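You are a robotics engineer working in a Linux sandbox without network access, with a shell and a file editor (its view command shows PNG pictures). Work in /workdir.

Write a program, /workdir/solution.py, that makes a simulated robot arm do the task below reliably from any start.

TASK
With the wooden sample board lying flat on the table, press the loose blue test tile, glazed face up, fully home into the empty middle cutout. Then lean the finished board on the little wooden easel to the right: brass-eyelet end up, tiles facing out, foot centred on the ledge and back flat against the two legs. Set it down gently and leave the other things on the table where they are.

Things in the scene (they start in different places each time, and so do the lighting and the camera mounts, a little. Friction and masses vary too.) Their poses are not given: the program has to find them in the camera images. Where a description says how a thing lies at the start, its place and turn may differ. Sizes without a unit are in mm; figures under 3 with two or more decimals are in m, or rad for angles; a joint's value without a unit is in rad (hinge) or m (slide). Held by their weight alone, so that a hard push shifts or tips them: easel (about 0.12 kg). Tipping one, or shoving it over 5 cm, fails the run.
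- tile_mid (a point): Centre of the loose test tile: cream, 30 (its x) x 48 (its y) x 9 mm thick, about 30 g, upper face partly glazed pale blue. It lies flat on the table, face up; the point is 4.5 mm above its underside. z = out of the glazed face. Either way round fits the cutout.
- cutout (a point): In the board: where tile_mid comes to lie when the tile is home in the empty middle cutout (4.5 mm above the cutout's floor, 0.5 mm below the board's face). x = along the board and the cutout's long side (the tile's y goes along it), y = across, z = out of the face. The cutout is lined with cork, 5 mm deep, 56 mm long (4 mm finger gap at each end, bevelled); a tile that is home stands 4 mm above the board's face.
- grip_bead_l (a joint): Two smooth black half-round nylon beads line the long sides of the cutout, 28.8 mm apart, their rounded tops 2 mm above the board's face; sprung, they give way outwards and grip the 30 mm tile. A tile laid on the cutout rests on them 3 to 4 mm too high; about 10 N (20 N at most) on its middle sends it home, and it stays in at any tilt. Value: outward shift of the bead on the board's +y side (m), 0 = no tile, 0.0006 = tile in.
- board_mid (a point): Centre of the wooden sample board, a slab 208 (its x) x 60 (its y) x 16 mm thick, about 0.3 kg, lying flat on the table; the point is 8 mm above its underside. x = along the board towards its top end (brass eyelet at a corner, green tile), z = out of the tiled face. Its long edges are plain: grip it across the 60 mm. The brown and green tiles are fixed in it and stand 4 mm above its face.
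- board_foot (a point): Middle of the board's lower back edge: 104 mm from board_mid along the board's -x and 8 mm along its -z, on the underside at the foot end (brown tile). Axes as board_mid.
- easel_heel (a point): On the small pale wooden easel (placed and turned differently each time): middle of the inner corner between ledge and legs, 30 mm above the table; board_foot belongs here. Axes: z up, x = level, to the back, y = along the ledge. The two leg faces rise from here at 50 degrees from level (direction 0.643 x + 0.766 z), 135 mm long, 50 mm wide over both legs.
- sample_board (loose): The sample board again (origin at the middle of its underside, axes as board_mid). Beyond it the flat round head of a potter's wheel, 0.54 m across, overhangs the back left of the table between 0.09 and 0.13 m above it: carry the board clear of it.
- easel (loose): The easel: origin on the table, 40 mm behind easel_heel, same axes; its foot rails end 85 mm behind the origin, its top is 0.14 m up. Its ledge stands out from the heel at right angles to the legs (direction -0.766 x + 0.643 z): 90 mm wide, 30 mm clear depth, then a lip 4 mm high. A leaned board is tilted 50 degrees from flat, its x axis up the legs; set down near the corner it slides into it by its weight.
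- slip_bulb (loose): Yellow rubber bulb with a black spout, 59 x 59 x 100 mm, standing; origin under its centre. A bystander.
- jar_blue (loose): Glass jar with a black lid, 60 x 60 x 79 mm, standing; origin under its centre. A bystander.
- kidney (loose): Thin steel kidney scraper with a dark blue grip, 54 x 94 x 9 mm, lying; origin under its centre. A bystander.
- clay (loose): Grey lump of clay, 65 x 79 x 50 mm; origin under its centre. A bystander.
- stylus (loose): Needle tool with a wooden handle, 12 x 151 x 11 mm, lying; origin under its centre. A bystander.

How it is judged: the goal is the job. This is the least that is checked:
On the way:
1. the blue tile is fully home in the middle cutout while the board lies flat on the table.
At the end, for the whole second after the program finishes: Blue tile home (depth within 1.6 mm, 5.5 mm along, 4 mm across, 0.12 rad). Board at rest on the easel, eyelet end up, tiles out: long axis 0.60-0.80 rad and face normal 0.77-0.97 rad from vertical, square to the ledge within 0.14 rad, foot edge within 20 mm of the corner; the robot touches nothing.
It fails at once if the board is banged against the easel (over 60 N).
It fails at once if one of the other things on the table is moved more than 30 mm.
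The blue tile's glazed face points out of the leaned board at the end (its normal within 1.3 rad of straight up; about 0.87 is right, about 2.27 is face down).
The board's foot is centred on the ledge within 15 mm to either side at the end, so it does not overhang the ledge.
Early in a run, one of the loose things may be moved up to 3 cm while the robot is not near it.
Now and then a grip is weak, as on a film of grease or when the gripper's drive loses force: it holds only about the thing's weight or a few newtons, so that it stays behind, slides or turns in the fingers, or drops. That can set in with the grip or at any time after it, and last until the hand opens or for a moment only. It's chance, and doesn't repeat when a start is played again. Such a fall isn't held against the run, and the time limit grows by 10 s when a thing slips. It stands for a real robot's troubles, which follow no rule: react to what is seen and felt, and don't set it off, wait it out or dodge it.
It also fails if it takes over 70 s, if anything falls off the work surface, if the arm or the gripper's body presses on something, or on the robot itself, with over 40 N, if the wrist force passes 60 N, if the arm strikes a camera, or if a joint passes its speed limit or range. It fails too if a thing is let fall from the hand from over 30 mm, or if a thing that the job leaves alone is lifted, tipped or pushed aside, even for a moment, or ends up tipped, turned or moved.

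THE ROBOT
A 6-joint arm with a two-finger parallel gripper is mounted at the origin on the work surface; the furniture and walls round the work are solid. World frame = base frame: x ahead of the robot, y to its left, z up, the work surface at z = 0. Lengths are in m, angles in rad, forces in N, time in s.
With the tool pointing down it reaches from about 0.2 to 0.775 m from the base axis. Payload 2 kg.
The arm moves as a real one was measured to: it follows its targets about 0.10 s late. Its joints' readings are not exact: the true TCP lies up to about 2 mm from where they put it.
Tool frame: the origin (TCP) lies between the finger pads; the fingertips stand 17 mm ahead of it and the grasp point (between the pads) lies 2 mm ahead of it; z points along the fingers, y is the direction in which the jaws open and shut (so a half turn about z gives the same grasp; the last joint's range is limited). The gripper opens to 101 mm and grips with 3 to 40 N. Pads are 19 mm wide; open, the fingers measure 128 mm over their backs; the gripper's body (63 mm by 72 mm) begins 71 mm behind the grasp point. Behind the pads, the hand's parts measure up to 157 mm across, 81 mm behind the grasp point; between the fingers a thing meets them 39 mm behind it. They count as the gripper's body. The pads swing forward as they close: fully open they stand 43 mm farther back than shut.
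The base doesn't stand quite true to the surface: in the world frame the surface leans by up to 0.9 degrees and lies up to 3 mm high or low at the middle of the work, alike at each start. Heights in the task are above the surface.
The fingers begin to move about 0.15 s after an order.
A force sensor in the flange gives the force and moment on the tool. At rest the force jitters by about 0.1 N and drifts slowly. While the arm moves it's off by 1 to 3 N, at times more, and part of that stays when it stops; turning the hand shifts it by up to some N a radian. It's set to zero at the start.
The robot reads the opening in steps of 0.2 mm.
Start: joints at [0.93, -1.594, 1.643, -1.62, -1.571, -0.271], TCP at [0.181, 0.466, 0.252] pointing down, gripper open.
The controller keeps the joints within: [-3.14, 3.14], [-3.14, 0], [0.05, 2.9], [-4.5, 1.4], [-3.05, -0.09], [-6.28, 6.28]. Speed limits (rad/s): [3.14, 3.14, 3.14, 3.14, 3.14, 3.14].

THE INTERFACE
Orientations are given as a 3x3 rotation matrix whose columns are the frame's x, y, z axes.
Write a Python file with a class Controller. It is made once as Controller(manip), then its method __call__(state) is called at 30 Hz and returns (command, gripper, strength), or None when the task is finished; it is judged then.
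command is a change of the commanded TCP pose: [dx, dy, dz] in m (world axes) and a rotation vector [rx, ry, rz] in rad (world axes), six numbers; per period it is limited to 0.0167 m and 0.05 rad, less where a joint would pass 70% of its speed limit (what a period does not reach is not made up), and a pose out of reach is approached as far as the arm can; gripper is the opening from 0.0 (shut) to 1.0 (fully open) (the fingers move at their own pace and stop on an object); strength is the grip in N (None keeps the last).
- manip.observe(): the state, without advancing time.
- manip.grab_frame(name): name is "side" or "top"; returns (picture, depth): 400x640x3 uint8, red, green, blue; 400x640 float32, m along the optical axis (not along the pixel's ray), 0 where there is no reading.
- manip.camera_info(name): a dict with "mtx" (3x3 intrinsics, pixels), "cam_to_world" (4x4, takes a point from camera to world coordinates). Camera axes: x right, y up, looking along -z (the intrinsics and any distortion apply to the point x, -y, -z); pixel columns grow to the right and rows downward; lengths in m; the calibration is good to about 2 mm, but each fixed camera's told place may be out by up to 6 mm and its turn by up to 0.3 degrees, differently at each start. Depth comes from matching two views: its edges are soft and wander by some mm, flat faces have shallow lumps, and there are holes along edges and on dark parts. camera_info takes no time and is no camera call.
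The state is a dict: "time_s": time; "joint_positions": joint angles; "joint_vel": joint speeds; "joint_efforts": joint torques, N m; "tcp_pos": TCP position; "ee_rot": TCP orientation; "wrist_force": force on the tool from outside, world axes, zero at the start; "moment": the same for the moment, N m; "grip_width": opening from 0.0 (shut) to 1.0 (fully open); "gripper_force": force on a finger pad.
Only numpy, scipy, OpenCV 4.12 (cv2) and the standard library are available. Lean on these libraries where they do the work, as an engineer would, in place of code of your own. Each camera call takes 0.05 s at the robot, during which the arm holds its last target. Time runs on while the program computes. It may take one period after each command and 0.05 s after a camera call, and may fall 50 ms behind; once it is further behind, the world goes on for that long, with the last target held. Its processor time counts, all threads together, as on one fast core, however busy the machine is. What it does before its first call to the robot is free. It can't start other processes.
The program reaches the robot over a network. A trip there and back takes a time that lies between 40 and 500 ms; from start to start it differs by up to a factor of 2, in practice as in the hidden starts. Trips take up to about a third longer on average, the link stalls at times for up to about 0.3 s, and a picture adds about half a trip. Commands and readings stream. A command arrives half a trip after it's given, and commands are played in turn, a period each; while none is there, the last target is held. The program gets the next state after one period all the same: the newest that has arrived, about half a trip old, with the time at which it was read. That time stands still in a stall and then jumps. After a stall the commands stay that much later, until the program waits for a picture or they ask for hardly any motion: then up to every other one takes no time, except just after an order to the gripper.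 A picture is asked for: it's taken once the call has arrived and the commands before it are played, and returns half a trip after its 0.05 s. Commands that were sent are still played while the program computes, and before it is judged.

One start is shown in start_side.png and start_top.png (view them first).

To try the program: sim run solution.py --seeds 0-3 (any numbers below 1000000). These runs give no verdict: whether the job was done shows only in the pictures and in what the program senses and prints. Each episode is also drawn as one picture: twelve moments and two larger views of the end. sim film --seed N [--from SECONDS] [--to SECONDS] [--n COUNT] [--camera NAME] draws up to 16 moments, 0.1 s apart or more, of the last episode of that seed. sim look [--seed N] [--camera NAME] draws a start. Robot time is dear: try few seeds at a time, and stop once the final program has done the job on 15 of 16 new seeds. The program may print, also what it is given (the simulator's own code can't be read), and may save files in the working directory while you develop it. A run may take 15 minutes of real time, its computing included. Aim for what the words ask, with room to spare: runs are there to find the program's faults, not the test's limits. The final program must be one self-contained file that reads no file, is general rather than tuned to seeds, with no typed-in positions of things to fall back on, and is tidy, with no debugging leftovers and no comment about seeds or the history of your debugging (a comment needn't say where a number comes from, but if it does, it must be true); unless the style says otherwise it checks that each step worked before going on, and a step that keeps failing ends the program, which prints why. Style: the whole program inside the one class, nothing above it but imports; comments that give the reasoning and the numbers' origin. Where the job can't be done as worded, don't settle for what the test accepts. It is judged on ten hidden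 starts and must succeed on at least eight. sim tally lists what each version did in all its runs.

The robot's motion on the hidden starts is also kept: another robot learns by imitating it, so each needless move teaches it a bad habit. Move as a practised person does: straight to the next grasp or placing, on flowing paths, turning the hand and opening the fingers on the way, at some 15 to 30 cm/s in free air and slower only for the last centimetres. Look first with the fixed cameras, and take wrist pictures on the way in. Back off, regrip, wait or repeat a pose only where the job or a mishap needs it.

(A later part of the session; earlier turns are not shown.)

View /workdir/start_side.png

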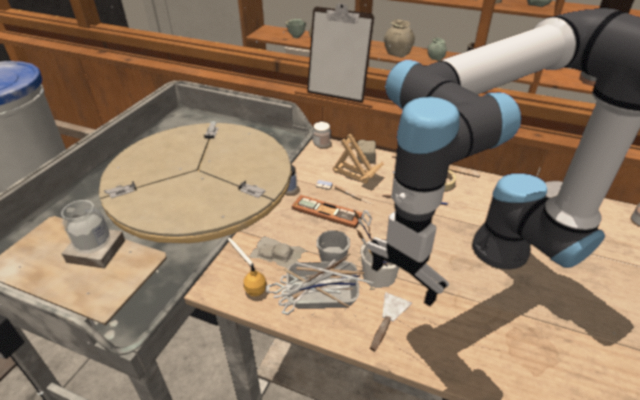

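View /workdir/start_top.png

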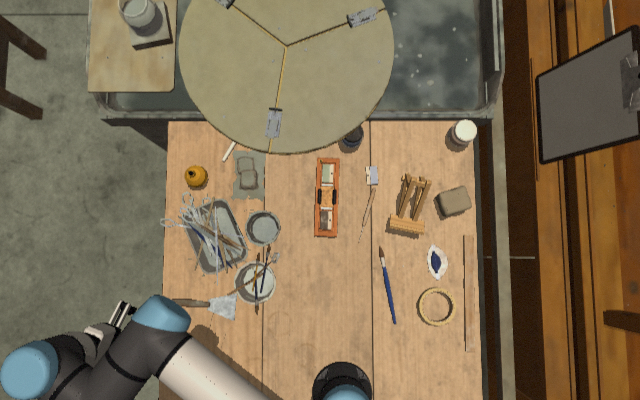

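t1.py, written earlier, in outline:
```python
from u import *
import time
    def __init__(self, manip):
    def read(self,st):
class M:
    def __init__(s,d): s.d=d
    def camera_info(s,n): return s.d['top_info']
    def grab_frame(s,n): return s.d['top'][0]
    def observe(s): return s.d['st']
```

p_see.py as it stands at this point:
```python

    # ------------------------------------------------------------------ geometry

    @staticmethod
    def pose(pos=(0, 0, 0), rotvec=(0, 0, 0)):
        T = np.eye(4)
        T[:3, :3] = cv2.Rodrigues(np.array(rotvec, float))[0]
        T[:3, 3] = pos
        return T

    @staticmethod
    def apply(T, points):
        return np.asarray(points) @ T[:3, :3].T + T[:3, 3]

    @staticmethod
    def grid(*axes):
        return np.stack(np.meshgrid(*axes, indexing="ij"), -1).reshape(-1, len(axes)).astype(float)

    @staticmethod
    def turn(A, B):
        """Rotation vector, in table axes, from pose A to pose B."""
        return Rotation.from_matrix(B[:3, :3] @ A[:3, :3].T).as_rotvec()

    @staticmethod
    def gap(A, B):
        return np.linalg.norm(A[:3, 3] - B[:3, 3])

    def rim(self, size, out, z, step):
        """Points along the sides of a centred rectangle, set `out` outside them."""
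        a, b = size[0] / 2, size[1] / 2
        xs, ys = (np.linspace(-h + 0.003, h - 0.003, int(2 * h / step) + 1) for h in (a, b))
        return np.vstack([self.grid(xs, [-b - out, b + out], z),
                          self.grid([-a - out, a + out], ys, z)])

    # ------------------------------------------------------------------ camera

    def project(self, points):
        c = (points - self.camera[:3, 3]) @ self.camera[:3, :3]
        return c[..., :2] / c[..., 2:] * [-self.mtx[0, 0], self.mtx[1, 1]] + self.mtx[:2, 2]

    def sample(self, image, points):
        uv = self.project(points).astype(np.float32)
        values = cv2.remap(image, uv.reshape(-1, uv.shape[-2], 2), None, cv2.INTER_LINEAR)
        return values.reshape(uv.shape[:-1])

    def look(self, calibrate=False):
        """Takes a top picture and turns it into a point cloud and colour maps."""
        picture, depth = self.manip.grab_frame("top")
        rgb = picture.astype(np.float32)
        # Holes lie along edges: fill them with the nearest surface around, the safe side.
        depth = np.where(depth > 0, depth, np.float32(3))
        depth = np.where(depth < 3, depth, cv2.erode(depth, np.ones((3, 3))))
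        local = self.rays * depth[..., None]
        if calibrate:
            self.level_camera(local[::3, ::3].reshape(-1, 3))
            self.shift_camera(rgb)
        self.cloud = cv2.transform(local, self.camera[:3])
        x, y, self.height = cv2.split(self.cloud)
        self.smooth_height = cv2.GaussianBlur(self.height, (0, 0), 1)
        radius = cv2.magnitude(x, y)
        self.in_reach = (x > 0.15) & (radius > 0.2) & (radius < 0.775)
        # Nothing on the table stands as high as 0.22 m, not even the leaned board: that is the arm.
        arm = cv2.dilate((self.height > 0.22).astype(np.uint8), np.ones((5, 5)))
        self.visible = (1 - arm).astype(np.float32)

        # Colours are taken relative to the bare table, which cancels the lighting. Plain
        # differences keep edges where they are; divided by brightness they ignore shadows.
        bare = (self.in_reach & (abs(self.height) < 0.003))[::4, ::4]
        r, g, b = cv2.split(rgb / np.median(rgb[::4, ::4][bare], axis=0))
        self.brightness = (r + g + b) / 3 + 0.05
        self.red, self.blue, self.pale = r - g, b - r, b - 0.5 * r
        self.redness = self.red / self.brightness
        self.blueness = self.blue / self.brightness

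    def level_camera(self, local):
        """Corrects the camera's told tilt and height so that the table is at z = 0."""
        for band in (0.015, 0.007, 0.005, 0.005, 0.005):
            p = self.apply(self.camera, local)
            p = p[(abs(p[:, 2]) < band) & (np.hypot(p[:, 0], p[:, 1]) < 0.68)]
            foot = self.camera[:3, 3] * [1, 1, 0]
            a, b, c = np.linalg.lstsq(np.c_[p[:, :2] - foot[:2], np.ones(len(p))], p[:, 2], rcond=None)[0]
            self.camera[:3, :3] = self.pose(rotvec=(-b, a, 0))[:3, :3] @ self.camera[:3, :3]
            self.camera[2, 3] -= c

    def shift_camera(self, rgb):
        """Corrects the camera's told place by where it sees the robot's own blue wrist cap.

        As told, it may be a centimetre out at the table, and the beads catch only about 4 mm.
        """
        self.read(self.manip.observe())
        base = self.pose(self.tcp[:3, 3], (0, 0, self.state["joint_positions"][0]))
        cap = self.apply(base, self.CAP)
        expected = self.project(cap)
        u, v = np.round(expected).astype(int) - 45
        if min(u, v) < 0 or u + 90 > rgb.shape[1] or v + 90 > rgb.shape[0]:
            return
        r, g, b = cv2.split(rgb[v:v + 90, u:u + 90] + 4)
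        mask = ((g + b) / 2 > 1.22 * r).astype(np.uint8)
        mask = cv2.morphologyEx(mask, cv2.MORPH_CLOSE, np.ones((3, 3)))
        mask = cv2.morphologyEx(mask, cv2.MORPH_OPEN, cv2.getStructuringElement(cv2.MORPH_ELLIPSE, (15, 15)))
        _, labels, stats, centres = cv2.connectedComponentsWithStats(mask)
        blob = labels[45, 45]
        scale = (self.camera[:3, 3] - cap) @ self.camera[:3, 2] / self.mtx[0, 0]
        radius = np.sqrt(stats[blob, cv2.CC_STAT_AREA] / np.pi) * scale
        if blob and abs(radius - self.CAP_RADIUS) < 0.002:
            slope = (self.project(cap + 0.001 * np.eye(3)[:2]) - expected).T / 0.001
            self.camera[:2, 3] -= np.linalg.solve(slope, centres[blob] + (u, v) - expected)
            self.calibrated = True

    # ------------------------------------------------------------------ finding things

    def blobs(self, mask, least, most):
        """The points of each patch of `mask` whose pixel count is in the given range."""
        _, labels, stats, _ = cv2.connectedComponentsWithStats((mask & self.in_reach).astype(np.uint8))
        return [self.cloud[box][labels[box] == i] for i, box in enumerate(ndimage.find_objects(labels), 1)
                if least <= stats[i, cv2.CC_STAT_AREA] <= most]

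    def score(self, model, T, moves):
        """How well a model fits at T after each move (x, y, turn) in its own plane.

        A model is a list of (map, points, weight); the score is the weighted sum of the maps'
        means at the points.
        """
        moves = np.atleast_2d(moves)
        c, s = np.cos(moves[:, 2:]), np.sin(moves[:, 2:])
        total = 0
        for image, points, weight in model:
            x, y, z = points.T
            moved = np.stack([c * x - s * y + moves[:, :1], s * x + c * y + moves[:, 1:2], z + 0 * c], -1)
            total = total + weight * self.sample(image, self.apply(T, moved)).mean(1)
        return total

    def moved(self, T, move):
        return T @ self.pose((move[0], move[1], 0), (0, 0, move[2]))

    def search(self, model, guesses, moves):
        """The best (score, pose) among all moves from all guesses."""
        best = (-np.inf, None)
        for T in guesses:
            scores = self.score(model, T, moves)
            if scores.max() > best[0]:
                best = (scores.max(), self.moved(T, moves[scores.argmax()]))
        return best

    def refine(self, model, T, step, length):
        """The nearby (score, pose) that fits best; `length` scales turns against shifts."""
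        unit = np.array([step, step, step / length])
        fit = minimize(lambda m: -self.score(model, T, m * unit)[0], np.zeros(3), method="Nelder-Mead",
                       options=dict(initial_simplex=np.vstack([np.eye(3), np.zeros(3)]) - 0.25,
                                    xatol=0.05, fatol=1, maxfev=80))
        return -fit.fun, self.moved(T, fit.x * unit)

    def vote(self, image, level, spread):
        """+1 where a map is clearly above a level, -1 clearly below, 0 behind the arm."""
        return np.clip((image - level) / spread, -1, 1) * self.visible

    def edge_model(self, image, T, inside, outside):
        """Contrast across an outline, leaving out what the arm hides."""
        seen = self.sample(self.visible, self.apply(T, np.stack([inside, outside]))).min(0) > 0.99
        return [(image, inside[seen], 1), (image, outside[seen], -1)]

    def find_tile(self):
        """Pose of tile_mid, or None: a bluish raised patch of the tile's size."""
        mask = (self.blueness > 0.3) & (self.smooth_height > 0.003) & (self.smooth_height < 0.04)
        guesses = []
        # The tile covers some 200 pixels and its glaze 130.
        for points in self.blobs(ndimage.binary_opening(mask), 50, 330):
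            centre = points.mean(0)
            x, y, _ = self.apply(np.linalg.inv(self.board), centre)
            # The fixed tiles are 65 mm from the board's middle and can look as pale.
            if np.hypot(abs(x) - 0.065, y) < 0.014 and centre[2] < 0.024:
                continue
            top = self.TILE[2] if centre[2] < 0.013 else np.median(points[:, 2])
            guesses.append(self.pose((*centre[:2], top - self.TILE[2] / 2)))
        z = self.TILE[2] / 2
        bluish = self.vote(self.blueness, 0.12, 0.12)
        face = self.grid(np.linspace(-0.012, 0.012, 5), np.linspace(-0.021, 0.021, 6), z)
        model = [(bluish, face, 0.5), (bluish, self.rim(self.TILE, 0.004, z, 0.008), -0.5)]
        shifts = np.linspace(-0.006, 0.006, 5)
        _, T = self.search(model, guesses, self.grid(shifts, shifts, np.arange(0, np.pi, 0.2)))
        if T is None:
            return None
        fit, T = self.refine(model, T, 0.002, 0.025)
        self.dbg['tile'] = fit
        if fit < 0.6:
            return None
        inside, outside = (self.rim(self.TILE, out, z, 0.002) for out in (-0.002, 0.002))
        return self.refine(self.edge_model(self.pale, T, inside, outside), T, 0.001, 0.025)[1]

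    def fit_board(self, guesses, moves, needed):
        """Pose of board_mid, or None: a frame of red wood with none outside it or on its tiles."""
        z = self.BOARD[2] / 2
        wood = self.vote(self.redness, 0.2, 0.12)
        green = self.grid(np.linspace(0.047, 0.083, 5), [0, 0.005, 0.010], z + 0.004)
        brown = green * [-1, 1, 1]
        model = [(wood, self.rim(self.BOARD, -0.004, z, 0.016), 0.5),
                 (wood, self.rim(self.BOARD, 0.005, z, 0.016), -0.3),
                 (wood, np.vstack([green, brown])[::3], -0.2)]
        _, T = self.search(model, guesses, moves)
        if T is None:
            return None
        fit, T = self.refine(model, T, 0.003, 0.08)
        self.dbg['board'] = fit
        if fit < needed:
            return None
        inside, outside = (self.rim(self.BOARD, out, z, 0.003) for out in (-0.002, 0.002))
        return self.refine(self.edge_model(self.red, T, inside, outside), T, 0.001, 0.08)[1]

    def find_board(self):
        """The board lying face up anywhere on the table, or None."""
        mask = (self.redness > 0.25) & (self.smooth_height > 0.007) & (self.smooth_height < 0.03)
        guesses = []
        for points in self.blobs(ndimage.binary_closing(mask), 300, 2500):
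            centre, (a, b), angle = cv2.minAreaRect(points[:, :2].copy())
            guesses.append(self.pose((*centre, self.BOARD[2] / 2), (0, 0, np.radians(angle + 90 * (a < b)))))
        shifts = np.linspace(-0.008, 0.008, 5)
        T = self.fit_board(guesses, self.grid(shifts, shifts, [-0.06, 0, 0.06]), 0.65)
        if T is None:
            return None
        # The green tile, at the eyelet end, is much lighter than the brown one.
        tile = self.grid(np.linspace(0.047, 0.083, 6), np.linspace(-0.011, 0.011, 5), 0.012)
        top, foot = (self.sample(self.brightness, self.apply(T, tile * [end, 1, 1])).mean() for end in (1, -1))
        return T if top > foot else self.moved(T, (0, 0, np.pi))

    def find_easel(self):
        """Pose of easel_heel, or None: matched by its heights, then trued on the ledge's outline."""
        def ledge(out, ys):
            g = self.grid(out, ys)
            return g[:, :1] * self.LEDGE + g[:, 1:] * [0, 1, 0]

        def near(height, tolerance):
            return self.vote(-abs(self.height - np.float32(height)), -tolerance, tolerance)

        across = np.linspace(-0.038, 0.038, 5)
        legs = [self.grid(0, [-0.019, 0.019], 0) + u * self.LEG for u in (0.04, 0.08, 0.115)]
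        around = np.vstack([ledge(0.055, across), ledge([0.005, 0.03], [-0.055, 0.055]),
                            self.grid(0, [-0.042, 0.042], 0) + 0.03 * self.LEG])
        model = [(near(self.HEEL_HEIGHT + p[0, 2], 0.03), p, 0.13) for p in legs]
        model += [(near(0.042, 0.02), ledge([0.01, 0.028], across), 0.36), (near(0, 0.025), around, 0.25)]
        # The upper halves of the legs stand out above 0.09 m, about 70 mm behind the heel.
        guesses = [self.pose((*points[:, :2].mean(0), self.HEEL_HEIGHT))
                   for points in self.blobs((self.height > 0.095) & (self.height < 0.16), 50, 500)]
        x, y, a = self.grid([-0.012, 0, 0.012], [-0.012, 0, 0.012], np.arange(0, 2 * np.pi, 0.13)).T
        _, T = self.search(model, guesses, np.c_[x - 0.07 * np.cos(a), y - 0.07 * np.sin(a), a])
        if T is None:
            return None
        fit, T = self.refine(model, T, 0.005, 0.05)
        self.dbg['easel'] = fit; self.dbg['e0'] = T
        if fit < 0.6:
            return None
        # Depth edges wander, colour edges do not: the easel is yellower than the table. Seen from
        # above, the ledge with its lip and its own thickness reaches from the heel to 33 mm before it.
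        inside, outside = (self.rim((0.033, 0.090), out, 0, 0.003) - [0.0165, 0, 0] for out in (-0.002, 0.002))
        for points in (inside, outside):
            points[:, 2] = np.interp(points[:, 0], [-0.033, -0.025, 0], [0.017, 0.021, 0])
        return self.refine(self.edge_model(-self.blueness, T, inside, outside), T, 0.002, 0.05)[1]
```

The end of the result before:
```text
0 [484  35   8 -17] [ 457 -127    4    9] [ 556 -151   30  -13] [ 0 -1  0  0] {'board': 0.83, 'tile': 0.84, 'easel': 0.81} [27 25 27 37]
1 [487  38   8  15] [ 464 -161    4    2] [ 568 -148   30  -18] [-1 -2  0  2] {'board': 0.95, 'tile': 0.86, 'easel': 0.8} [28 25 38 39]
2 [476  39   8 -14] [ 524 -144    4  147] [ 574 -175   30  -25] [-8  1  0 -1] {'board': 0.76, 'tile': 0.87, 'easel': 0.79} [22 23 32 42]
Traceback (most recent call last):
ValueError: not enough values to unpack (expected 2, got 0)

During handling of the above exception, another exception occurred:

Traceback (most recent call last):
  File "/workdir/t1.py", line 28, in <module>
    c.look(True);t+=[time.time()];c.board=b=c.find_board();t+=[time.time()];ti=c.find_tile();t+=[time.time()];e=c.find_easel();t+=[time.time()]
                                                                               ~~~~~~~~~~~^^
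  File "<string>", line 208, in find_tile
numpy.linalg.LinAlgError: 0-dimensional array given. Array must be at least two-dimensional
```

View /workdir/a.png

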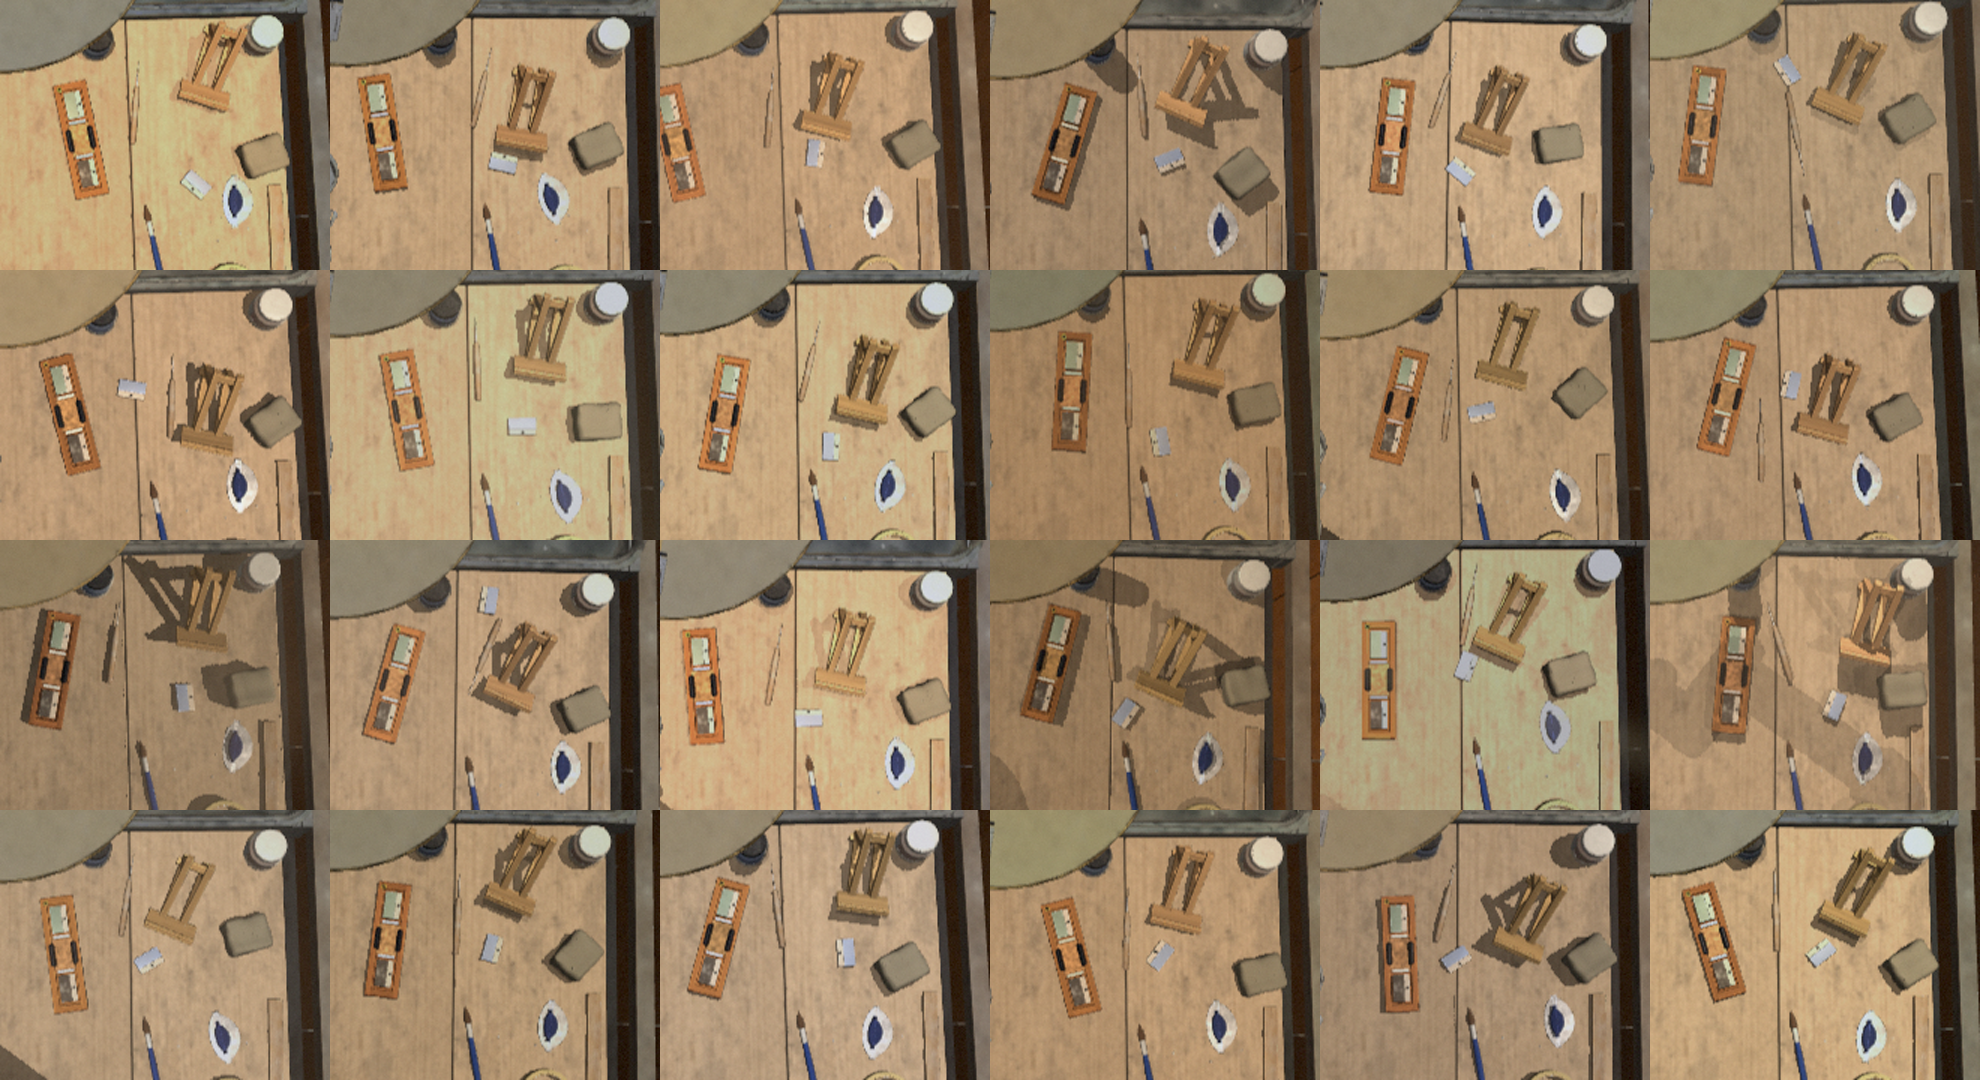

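```bash
cd /workdir; python3 -c "
from t1 import *
o=[]
for i in (0,2,3,8,17,20,24,25):
    c=Controller(M(load(i)));c.look(True)
    o.append(np.hstack([cv2.resize(cv2.applyColorMap(np.clip((m[110:290,280:480]-a)/(b-a)*255,0,255).astype('u1'),cv2.COLORMAP_TURBO),None,fx=2.3,fy=2.3) for m,a,b in ((c.redness,-.2,.6),(c.blueness,-.8,.8))]))
cv2.imwrite('a.png',np.vstack([np.hstack(o[i:i+2]) for i in range(0,8,2)]))
"
```

View /workdir/a.png

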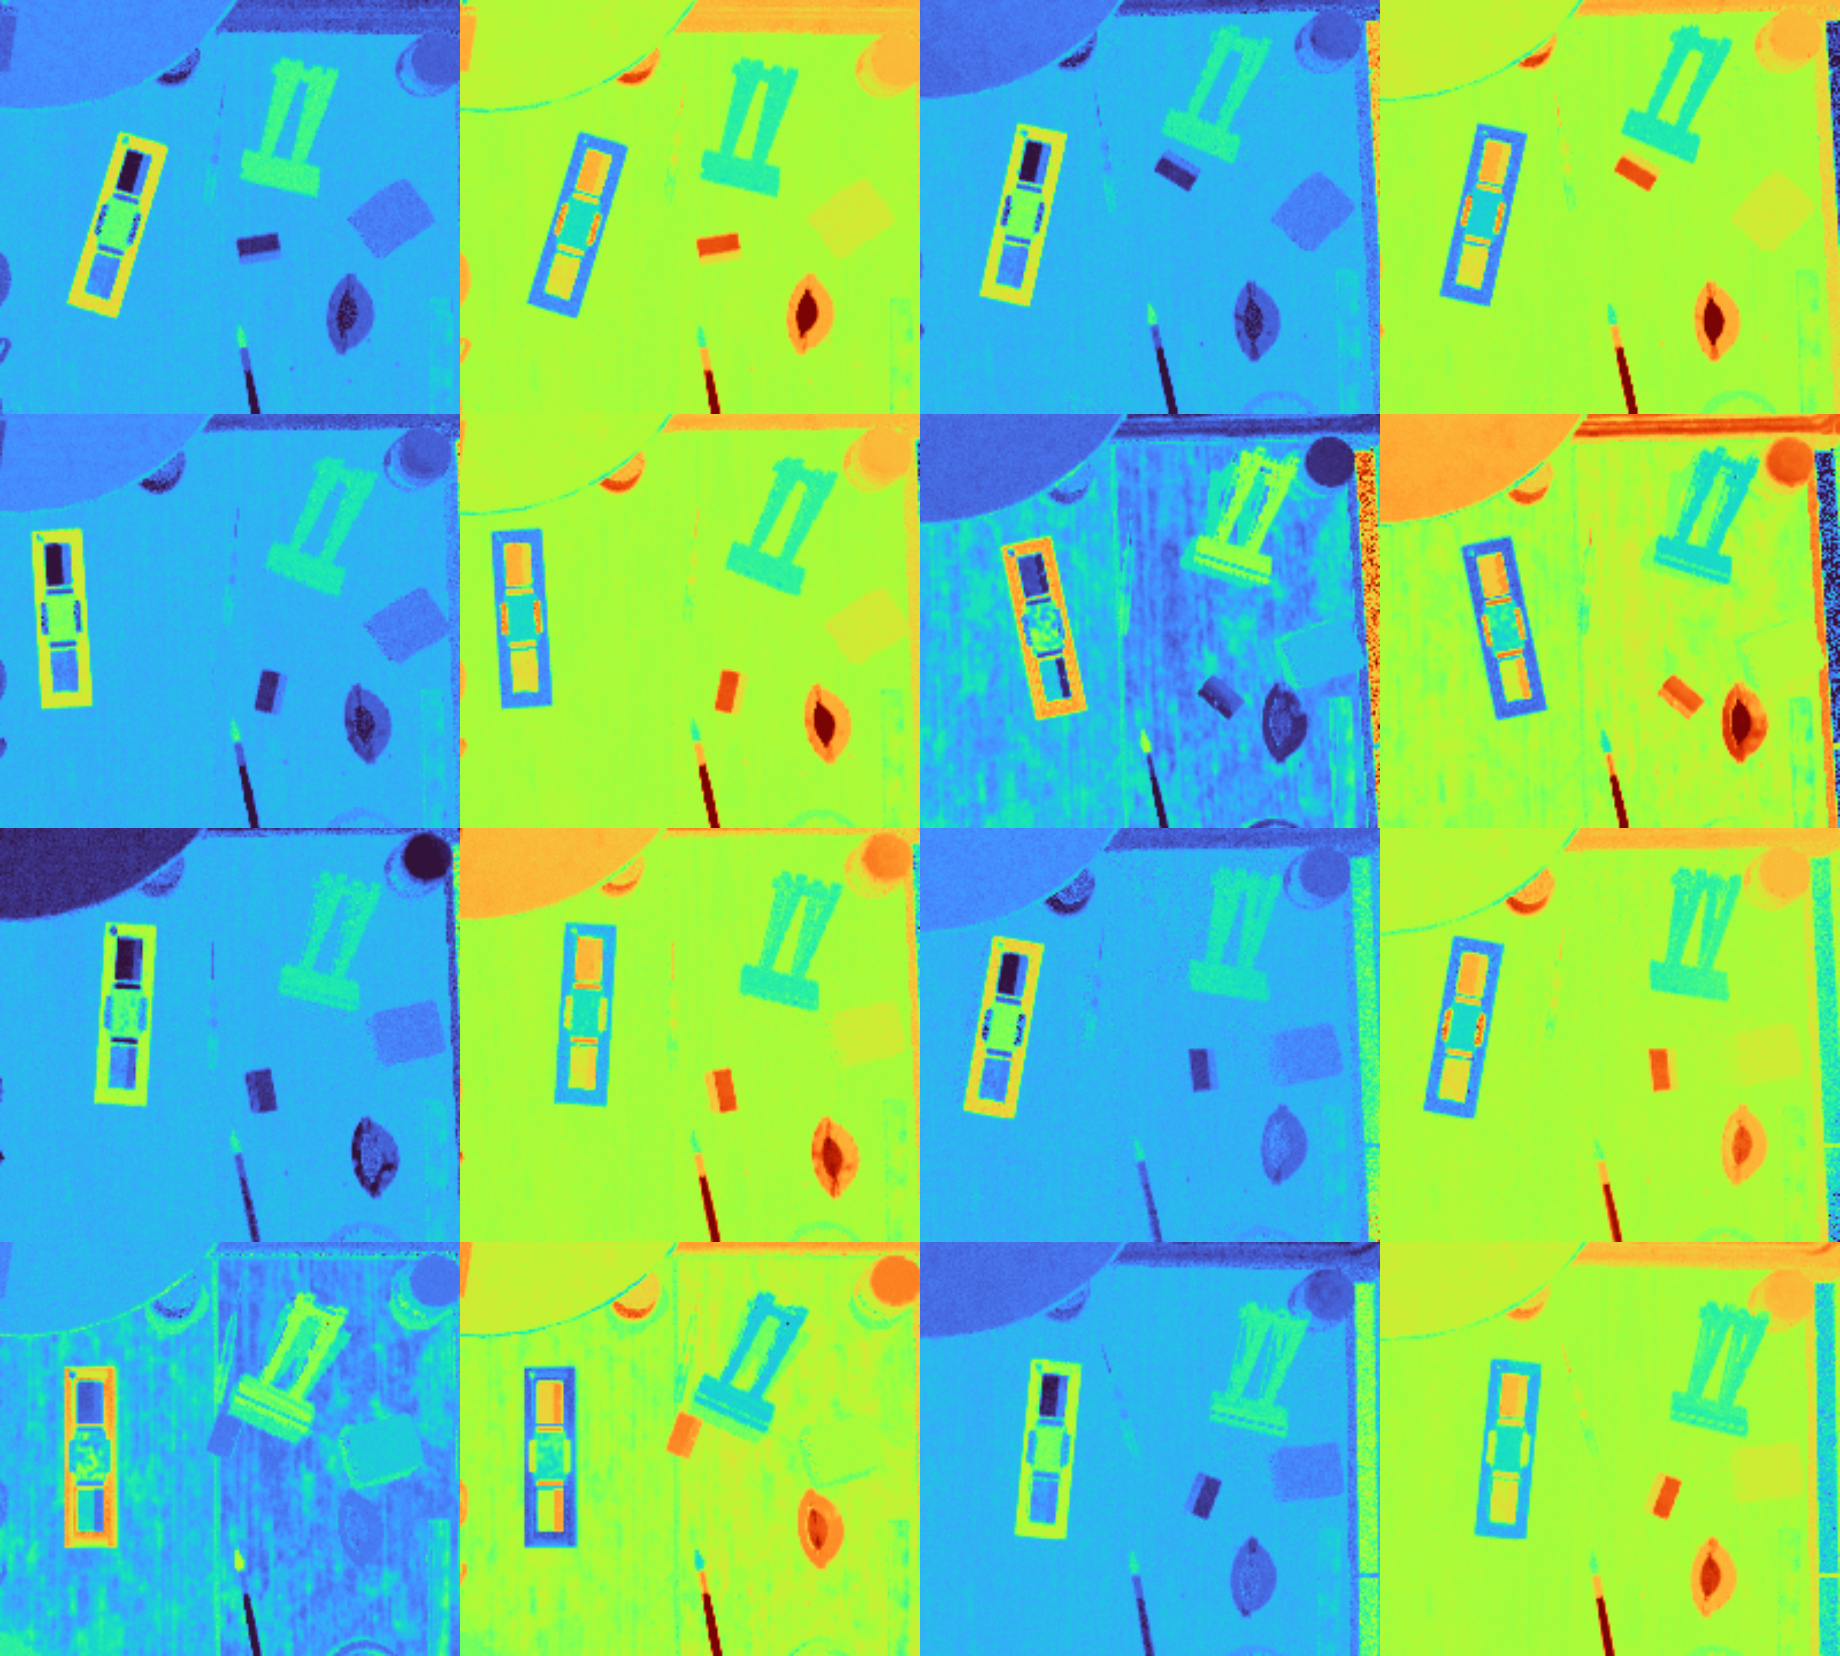

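```bash
cd /workdir; python3 - <<'E'
s=open('p_see.py').read()
def R(a,b):
    global s
    assert a in s,a
    s=s.replace(a,b)
R(s[s.index("        # Colours are taken"):s.index("        bare =")],"""        # Colours are taken relative to the bare table, which cancels the lighting. Blueness then
        # ignores shadows: about 0 on the table, +0.5 on the glaze, +0.2 on the tile's cream strip,
        # -0.25 on the easel and -0.5 on the board's wood.
""")
R("""        self.red, self.blue, self.pale = r - g, b - r, b - 0.5 * r
        self.redness = self.red / self.brightness
        self.blueness = self.blue / self.brightness
""","""        self.blueness = (b - r) / self.brightness
        # Paleness sets both the glaze and the cream off against the table.
        self.paleness = b - 0.5 * r
""")
R("self.pale,","self.paleness,")
R("self.vote(self.redness, 0.2, 0.12)","self.vote(-self.blueness, 0.22, 0.15)")
R("self.edge_model(self.red,","self.edge_model(-self.blueness,")
R("(self.redness > 0.25)","(self.blueness < -0.22)")
R(s[s.index("        guesses = []\n        # The tile covers"):s.index("        z = self.TILE[2] / 2")],"""        # Candidates are the peaks of a centre-surround filter about as wide as the tile (11 pixels).
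        mask = (mask & self.in_reach).astype(np.float32)
        spots = cv2.blur(mask, (9, 9)) - cv2.blur(mask, (25, 25))
        guesses = []
        for points in self.blobs((spots > 0.25) & (spots > cv2.dilate(spots, np.ones((11, 11))) - 0.1), 1, 200):
            centre = points.mean(0)
            x, y, _ = self.apply(np.linalg.inv(self.board), centre)
            # The fixed tiles are 65 mm from the board's middle and can look as blue.
            if abs(abs(x) - 0.065) < 0.024 and abs(y) < 0.015 and centre[2] < 0.024:
                continue
            top = centre[2] if abs(x) < 0.104 and abs(y) < 0.035 else self.TILE[2]
            guesses.append(self.pose((*centre[:2], top - self.TILE[2] / 2)))
""")
R("""        model = [(bluish, face, 0.5), (bluish, self.rim(self.TILE, 0.004, z, 0.008), -0.5)]
""","""        model = [(bluish, face, 0.4), (bluish, self.rim(self.TILE, 0.004, z, 0.008), -0.4),
                 (self.vote(self.smooth_height, 0.004, 0.002), face * [0.7, 0.8, 1], 0.2)]
""")
open('p_see.py','w').write(s)
E
python3 t1.py
```

View /workdir/a.png

```text
0 [484  36   8 -17] [ 457 -127    4    9] [ 556 -151   30  -13] [ 0 -1  0  0] {'board': 0.99, 'tile': 0.87, 'easel': 0.81} [18 18 61 32]
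1 [486  38   8  15] [ 464 -161    4    2] [ 568 -148   30  -18] [-1 -2  0  2] {'board': 1.0, 'tile': 0.89, 'easel': 0.8} [22 17 38 22]
2 [476  39   8 -14] [ 524 -144    4  147] [ 574 -175   30  -25] [-8  1  0 -1] {'board': 0.99, 'tile': 0.9, 'easel': 0.79} [16 16 45 23]
3 [490  94   8   3] [ 400 -148    4   76] [ 555 -192   30  -23] [-7  1  0  1] {'board': 1.0, 'tile': 0.84, 'easel': 0.75} [14 15 42 25]
4 [494  49   8 -15] [ 435 -192    4  149] [ 553 -210   30  -23] [ 1 -3  0  5] {'board': 1.0, 'tile': 0.86, 'easel': 0.81} [17 16 64 22]
5 [490  69   8  -8] [410 -90   4  97] [ 471 -182   30  -26] [-4 -1  0  3] {'board': 1.0, 'tile': 0.93, 'easel': 0.79} [15 17 77 28]
6 [478  65   8  -4] [ 449 -158    4  163] [ 550 -158   30  -20] [-3  0  0  0] {'board': 0.98, 'tile': 0.81, 'easel': 0.8} [16 24 85 34]
7 [484  61   8  -9] [ 411 -150    4   -2] [ 492 -188   30  -11] [-1  1  0 -2] {'board': 0.99, 'tile': 0.9, 'easel': 0.81} [22 23 98 37]
8 [488   4   8  10] [ 402 -199    4  138] [ 574 -220   30  -19] [-1  0  0 -1] {'board': 1.0, 'tile': 0.89, 'easel': 0.8} [ 23  27 115  40]
9 [498  86   8   9] [ 446 -131    4  167] [ 500 -161   30  -10] [-3  1  0  0] {'board': 1.0, 'tile': 0.9, 'easel': 0.82} [25 30 93 38]
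10 [474 105   8  11] [ 448 -145    4   82] [ 510 -165   30  -16] [-2 -1  0  1] {'board': 0.99, 'tile': 0.92, 'easel': 0.81} [18 21 59 40]
11 [494  32   8 -16] [ 467 -154    4   22] [ 568 -176   30  -24] [-2 -2  0  4] {'board': 1.0, 'tile': 0.88, 'easel': 0.78} [23 30 90 36]
12 [488  23   8  -5] [ 429 -101    4  142] [ 500 -147   30  -18] [-7 -2  0  0] {'board': 1.0, 'tile': 0.96, 'easel': 0.77} [25 29 90 38]
13 [491  75   8  -8] [587 -78   4 120] [ 531 -168   30  -25] [-3  1  0 -1] {'board': 0.98, 'tile': 0.88, 'easel': 0.81} [20 23 62 40]
14 [492  44   8  13] [534 -68   4 169] [ 452 -193   30  -12] [-2 -2  0  2] {'board': 0.99, 'tile': 0.93, 'easel': 0.81} [24 29 28 39]
15 [484  30   8  10] [ 454 -173    4    0] [ 567 -203   30  -10] [-6  0  0  1] {'board': 0.99, 'tile': 0.84, 'easel': 0.77} [22 23 66 29]
16 [465  52   8 -10] [ 406 -139    4   86] [ 484 -193   30  -12] [0 0 0 0] {'board': 0.99, 'tile': 0.82, 'easel': 0.83} [17 24 87 32]
17 [498  19   8  -5] [ 407 -135    4   98] [ 536 -204   30  -15] [-2 -2  0  1] {'board': 0.98, 'tile': 0.92, 'easel': 0.82} [ 22  26 100  36]
18 [493  27   8 -14] [ 480 -122    4   11] [ 558 -158   30  -15] [-3  1  0  1] {'board': 0.99, 'tile': 0.89, 'easel': 0.78} [21 23 65 33]
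19 [510  23   8 -15] [530 -94   4  75] [ 463 -149   30  -16] [ 0  1  0 -2] {'board': 0.99, 'tile': 0.93, 'easel': 0.81} [18 24 66 26]
20 [499  45   8 -11] [559  34  20  79] [ 560 -216   30   -9] [-8 -1  0  2] {'board': 1.0, 'tile': 0.89, 'easel': 0.81} [22 27 78 42]
21 [497  33   8 -14] [ 654 -136    4   82] [ 494 -175   30  -24] [-2  0  0 -1] {'board': 0.99, 'tile': 0.95, 'easel': 0.83} [22 26 77 38]
22 [486  82   8   5] [ 431 -109    4    2] [ 510 -163   30  -11] [-10   1   0  -1] {'board': 1.0, 'tile': 0.83, 'easel': 0.79} [16 18 82 32]
23 [503  30   8 -14] [ 416 -107    4   55] [ 475 -169   30  -22] [-4 -1  0  1] {'board': 0.99, 'tile': 0.9, 'easel': 0.8} [22 27 74 38]
24 [467  71   8   0] [493 -85   4  69] [ 543 -145   30  -24] [-7 -1  0  1] {'board': 0.99, 'tile': 0.91, 'easel': 0.82} [21 32 83 46]
25 [484  -4   8  -4] [ 434 -186    4   69] [ 541 -236   30  -11] [-1 -4  0  4] {'board': 0.96, 'tile': 0.84, 'easel': 0.79} [20 28 85 43]
26 [477  41   8   7] [ 464 -112    4   30] [ 536 -153   30  -23] [ 0 -1  0 -2] {'board': 0.99, 'tile': 0.92, 'easel': 0.8} [25 20 80 37]
27 [490  43   8  -6] [ 479 -146    4   75] [ 579 -178   30  -22] [-8 -3  0  3] {'board': 1.0, 'tile': 0.91, 'easel': 0.76} [16 17 69 25]
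28 [501  40   8 -16] [ 471 -185    4   93] [ 568 -212   30   -8] [-4 -2  0  2] {'board': 1.0, 'tile': 0.89, 'easel': 0.8} [14 15 56 45]
29 [489  19   8  14] [ 494 -142    4   53] [ 571 -169   30  -13] [-2  0  0 -2] {'board': 1.0, 'tile': 0.89, 'easel': 0.82} [23 29 88 34]
30 [460  19   8   3] [453 -83   4  35] [ 490 -195   30  -23] [ 0 -5  0 -1] {'board': 0.99, 'tile': 0.91, 'easel': 0.79} [25 27 39 32]
31 [497  34   8  17] [ 478 -161    4   38] [ 548 -204   30  -25] [ 1  0  0 -2] {'board': 1.0, 'tile': 0.88, 'easel': 0.79} [ 24  28 111  35]
[[-4.000e+01  4.700e+01  2.400e+00  2.400e+00  2.100e+00  3.300e+00]
 [-3.500e+01  4.700e+01  2.650e+01  2.130e+01  2.540e+01  2.210e+01]
 [-3.000e+01  4.850e+01  4.770e+01  4.830e+01  4.910e+01  4.680e+01]
 [-2.500e+01  5.100e+01  4.950e+01  5.000e+01  4.980e+01  4.860e+01]
 [-2.000e+01  4.680e+01  4.310e+01  4.440e+01  4.290e+01  4.420e+01]
 [-1.500e+01  4.260e+01  3.940e+01  3.910e+01  3.820e+01  3.890e+01]
 [-1.000e+01  3.840e+01  3.510e+01  3.550e+01  3.530e+01  3.340e+01]
 [-5.000e+00  3.420e+01  3.090e+01  3.260e+01  3.160e+01  2.890e+01]
 [-0.000e+00  3.000e+01  2.390e+01  3.290e+01  3.290e+01  2.110e+01]
 [ 5.000e+00  3.590e+01  5.400e+00  3.600e+01  3.610e+01  2.800e+00]
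 [ 1.000e+01  4.190e+01 -4.000e-01  4.230e+01  4.250e+01 -1.000e-01]
 [ 1.500e+01  4.780e+01  1.400e+00  4.820e+01  4.660e+01 -1.000e-01]
 [ 2.000e+01  5.380e+01  2.000e-01  5.200e+01  5.320e+01 -6.000e-01]
 [ 2.500e+01  5.970e+01  5.000e-01  5.800e+01  5.840e+01 -1.000e-01]
 [ 3.000e+01  6.570e+01  5.000e-01  6.530e+01  6.330e+01  1.000e-01]
 [ 3.500e+01  7.160e+01  3.000e-01  6.870e+01  6.900e+01  2.000e-01]
 [ 4.000e+01  7.760e+01  8.000e-01  7.520e+01  7.360e+01  2.000e-01]
 [ 4.500e+01  8.350e+01 -0.000e+00  8.170e+01  8.030e+01  1.900e+00]
 [ 5.000e+01  8.950e+01  2.000e-01  8.720e+01  8.580e+01  2.400e+00]
 [ 5.500e+01  9.540e+01  1.100e+00  9.490e+01  9.090e+01  2.100e+00]
 [ 6.000e+01  1.014e+02  2.000e-01  1.004e+02  9.660e+01  4.700e+00]
 [ 6.500e+01  1.073e+02  1.300e+00  1.069e+02  1.035e+02  4.600e+00]
 [ 7.000e+01  1.133e+02  4.000e-01  1.136e+02  1.120e+02  8.400e+00]
 [ 7.500e+01  1.192e+02  1.500e+00  1.192e+02  1.175e+02  1.520e+01]
 [ 8.000e+01  1.252e+02  1.800e+00  1.247e+02  1.236e+02  2.260e+01]
 [ 8.500e+01  1.311e+02  7.000e-01  1.177e+02  1.211e+02  1.450e+01]
 [ 9.000e+01  1.371e+02  1.400e+00  8.500e+01  9.460e+01  4.300e+00]
 [ 9.500e+01  1.430e+02  1.800e+00  2.200e+00  2.100e+00 -6.000e-01]
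 [ 1.000e+02  1.490e+02 -5.000e-01 -1.000e+00 -1.300e+00 -8.000e-01]]
```

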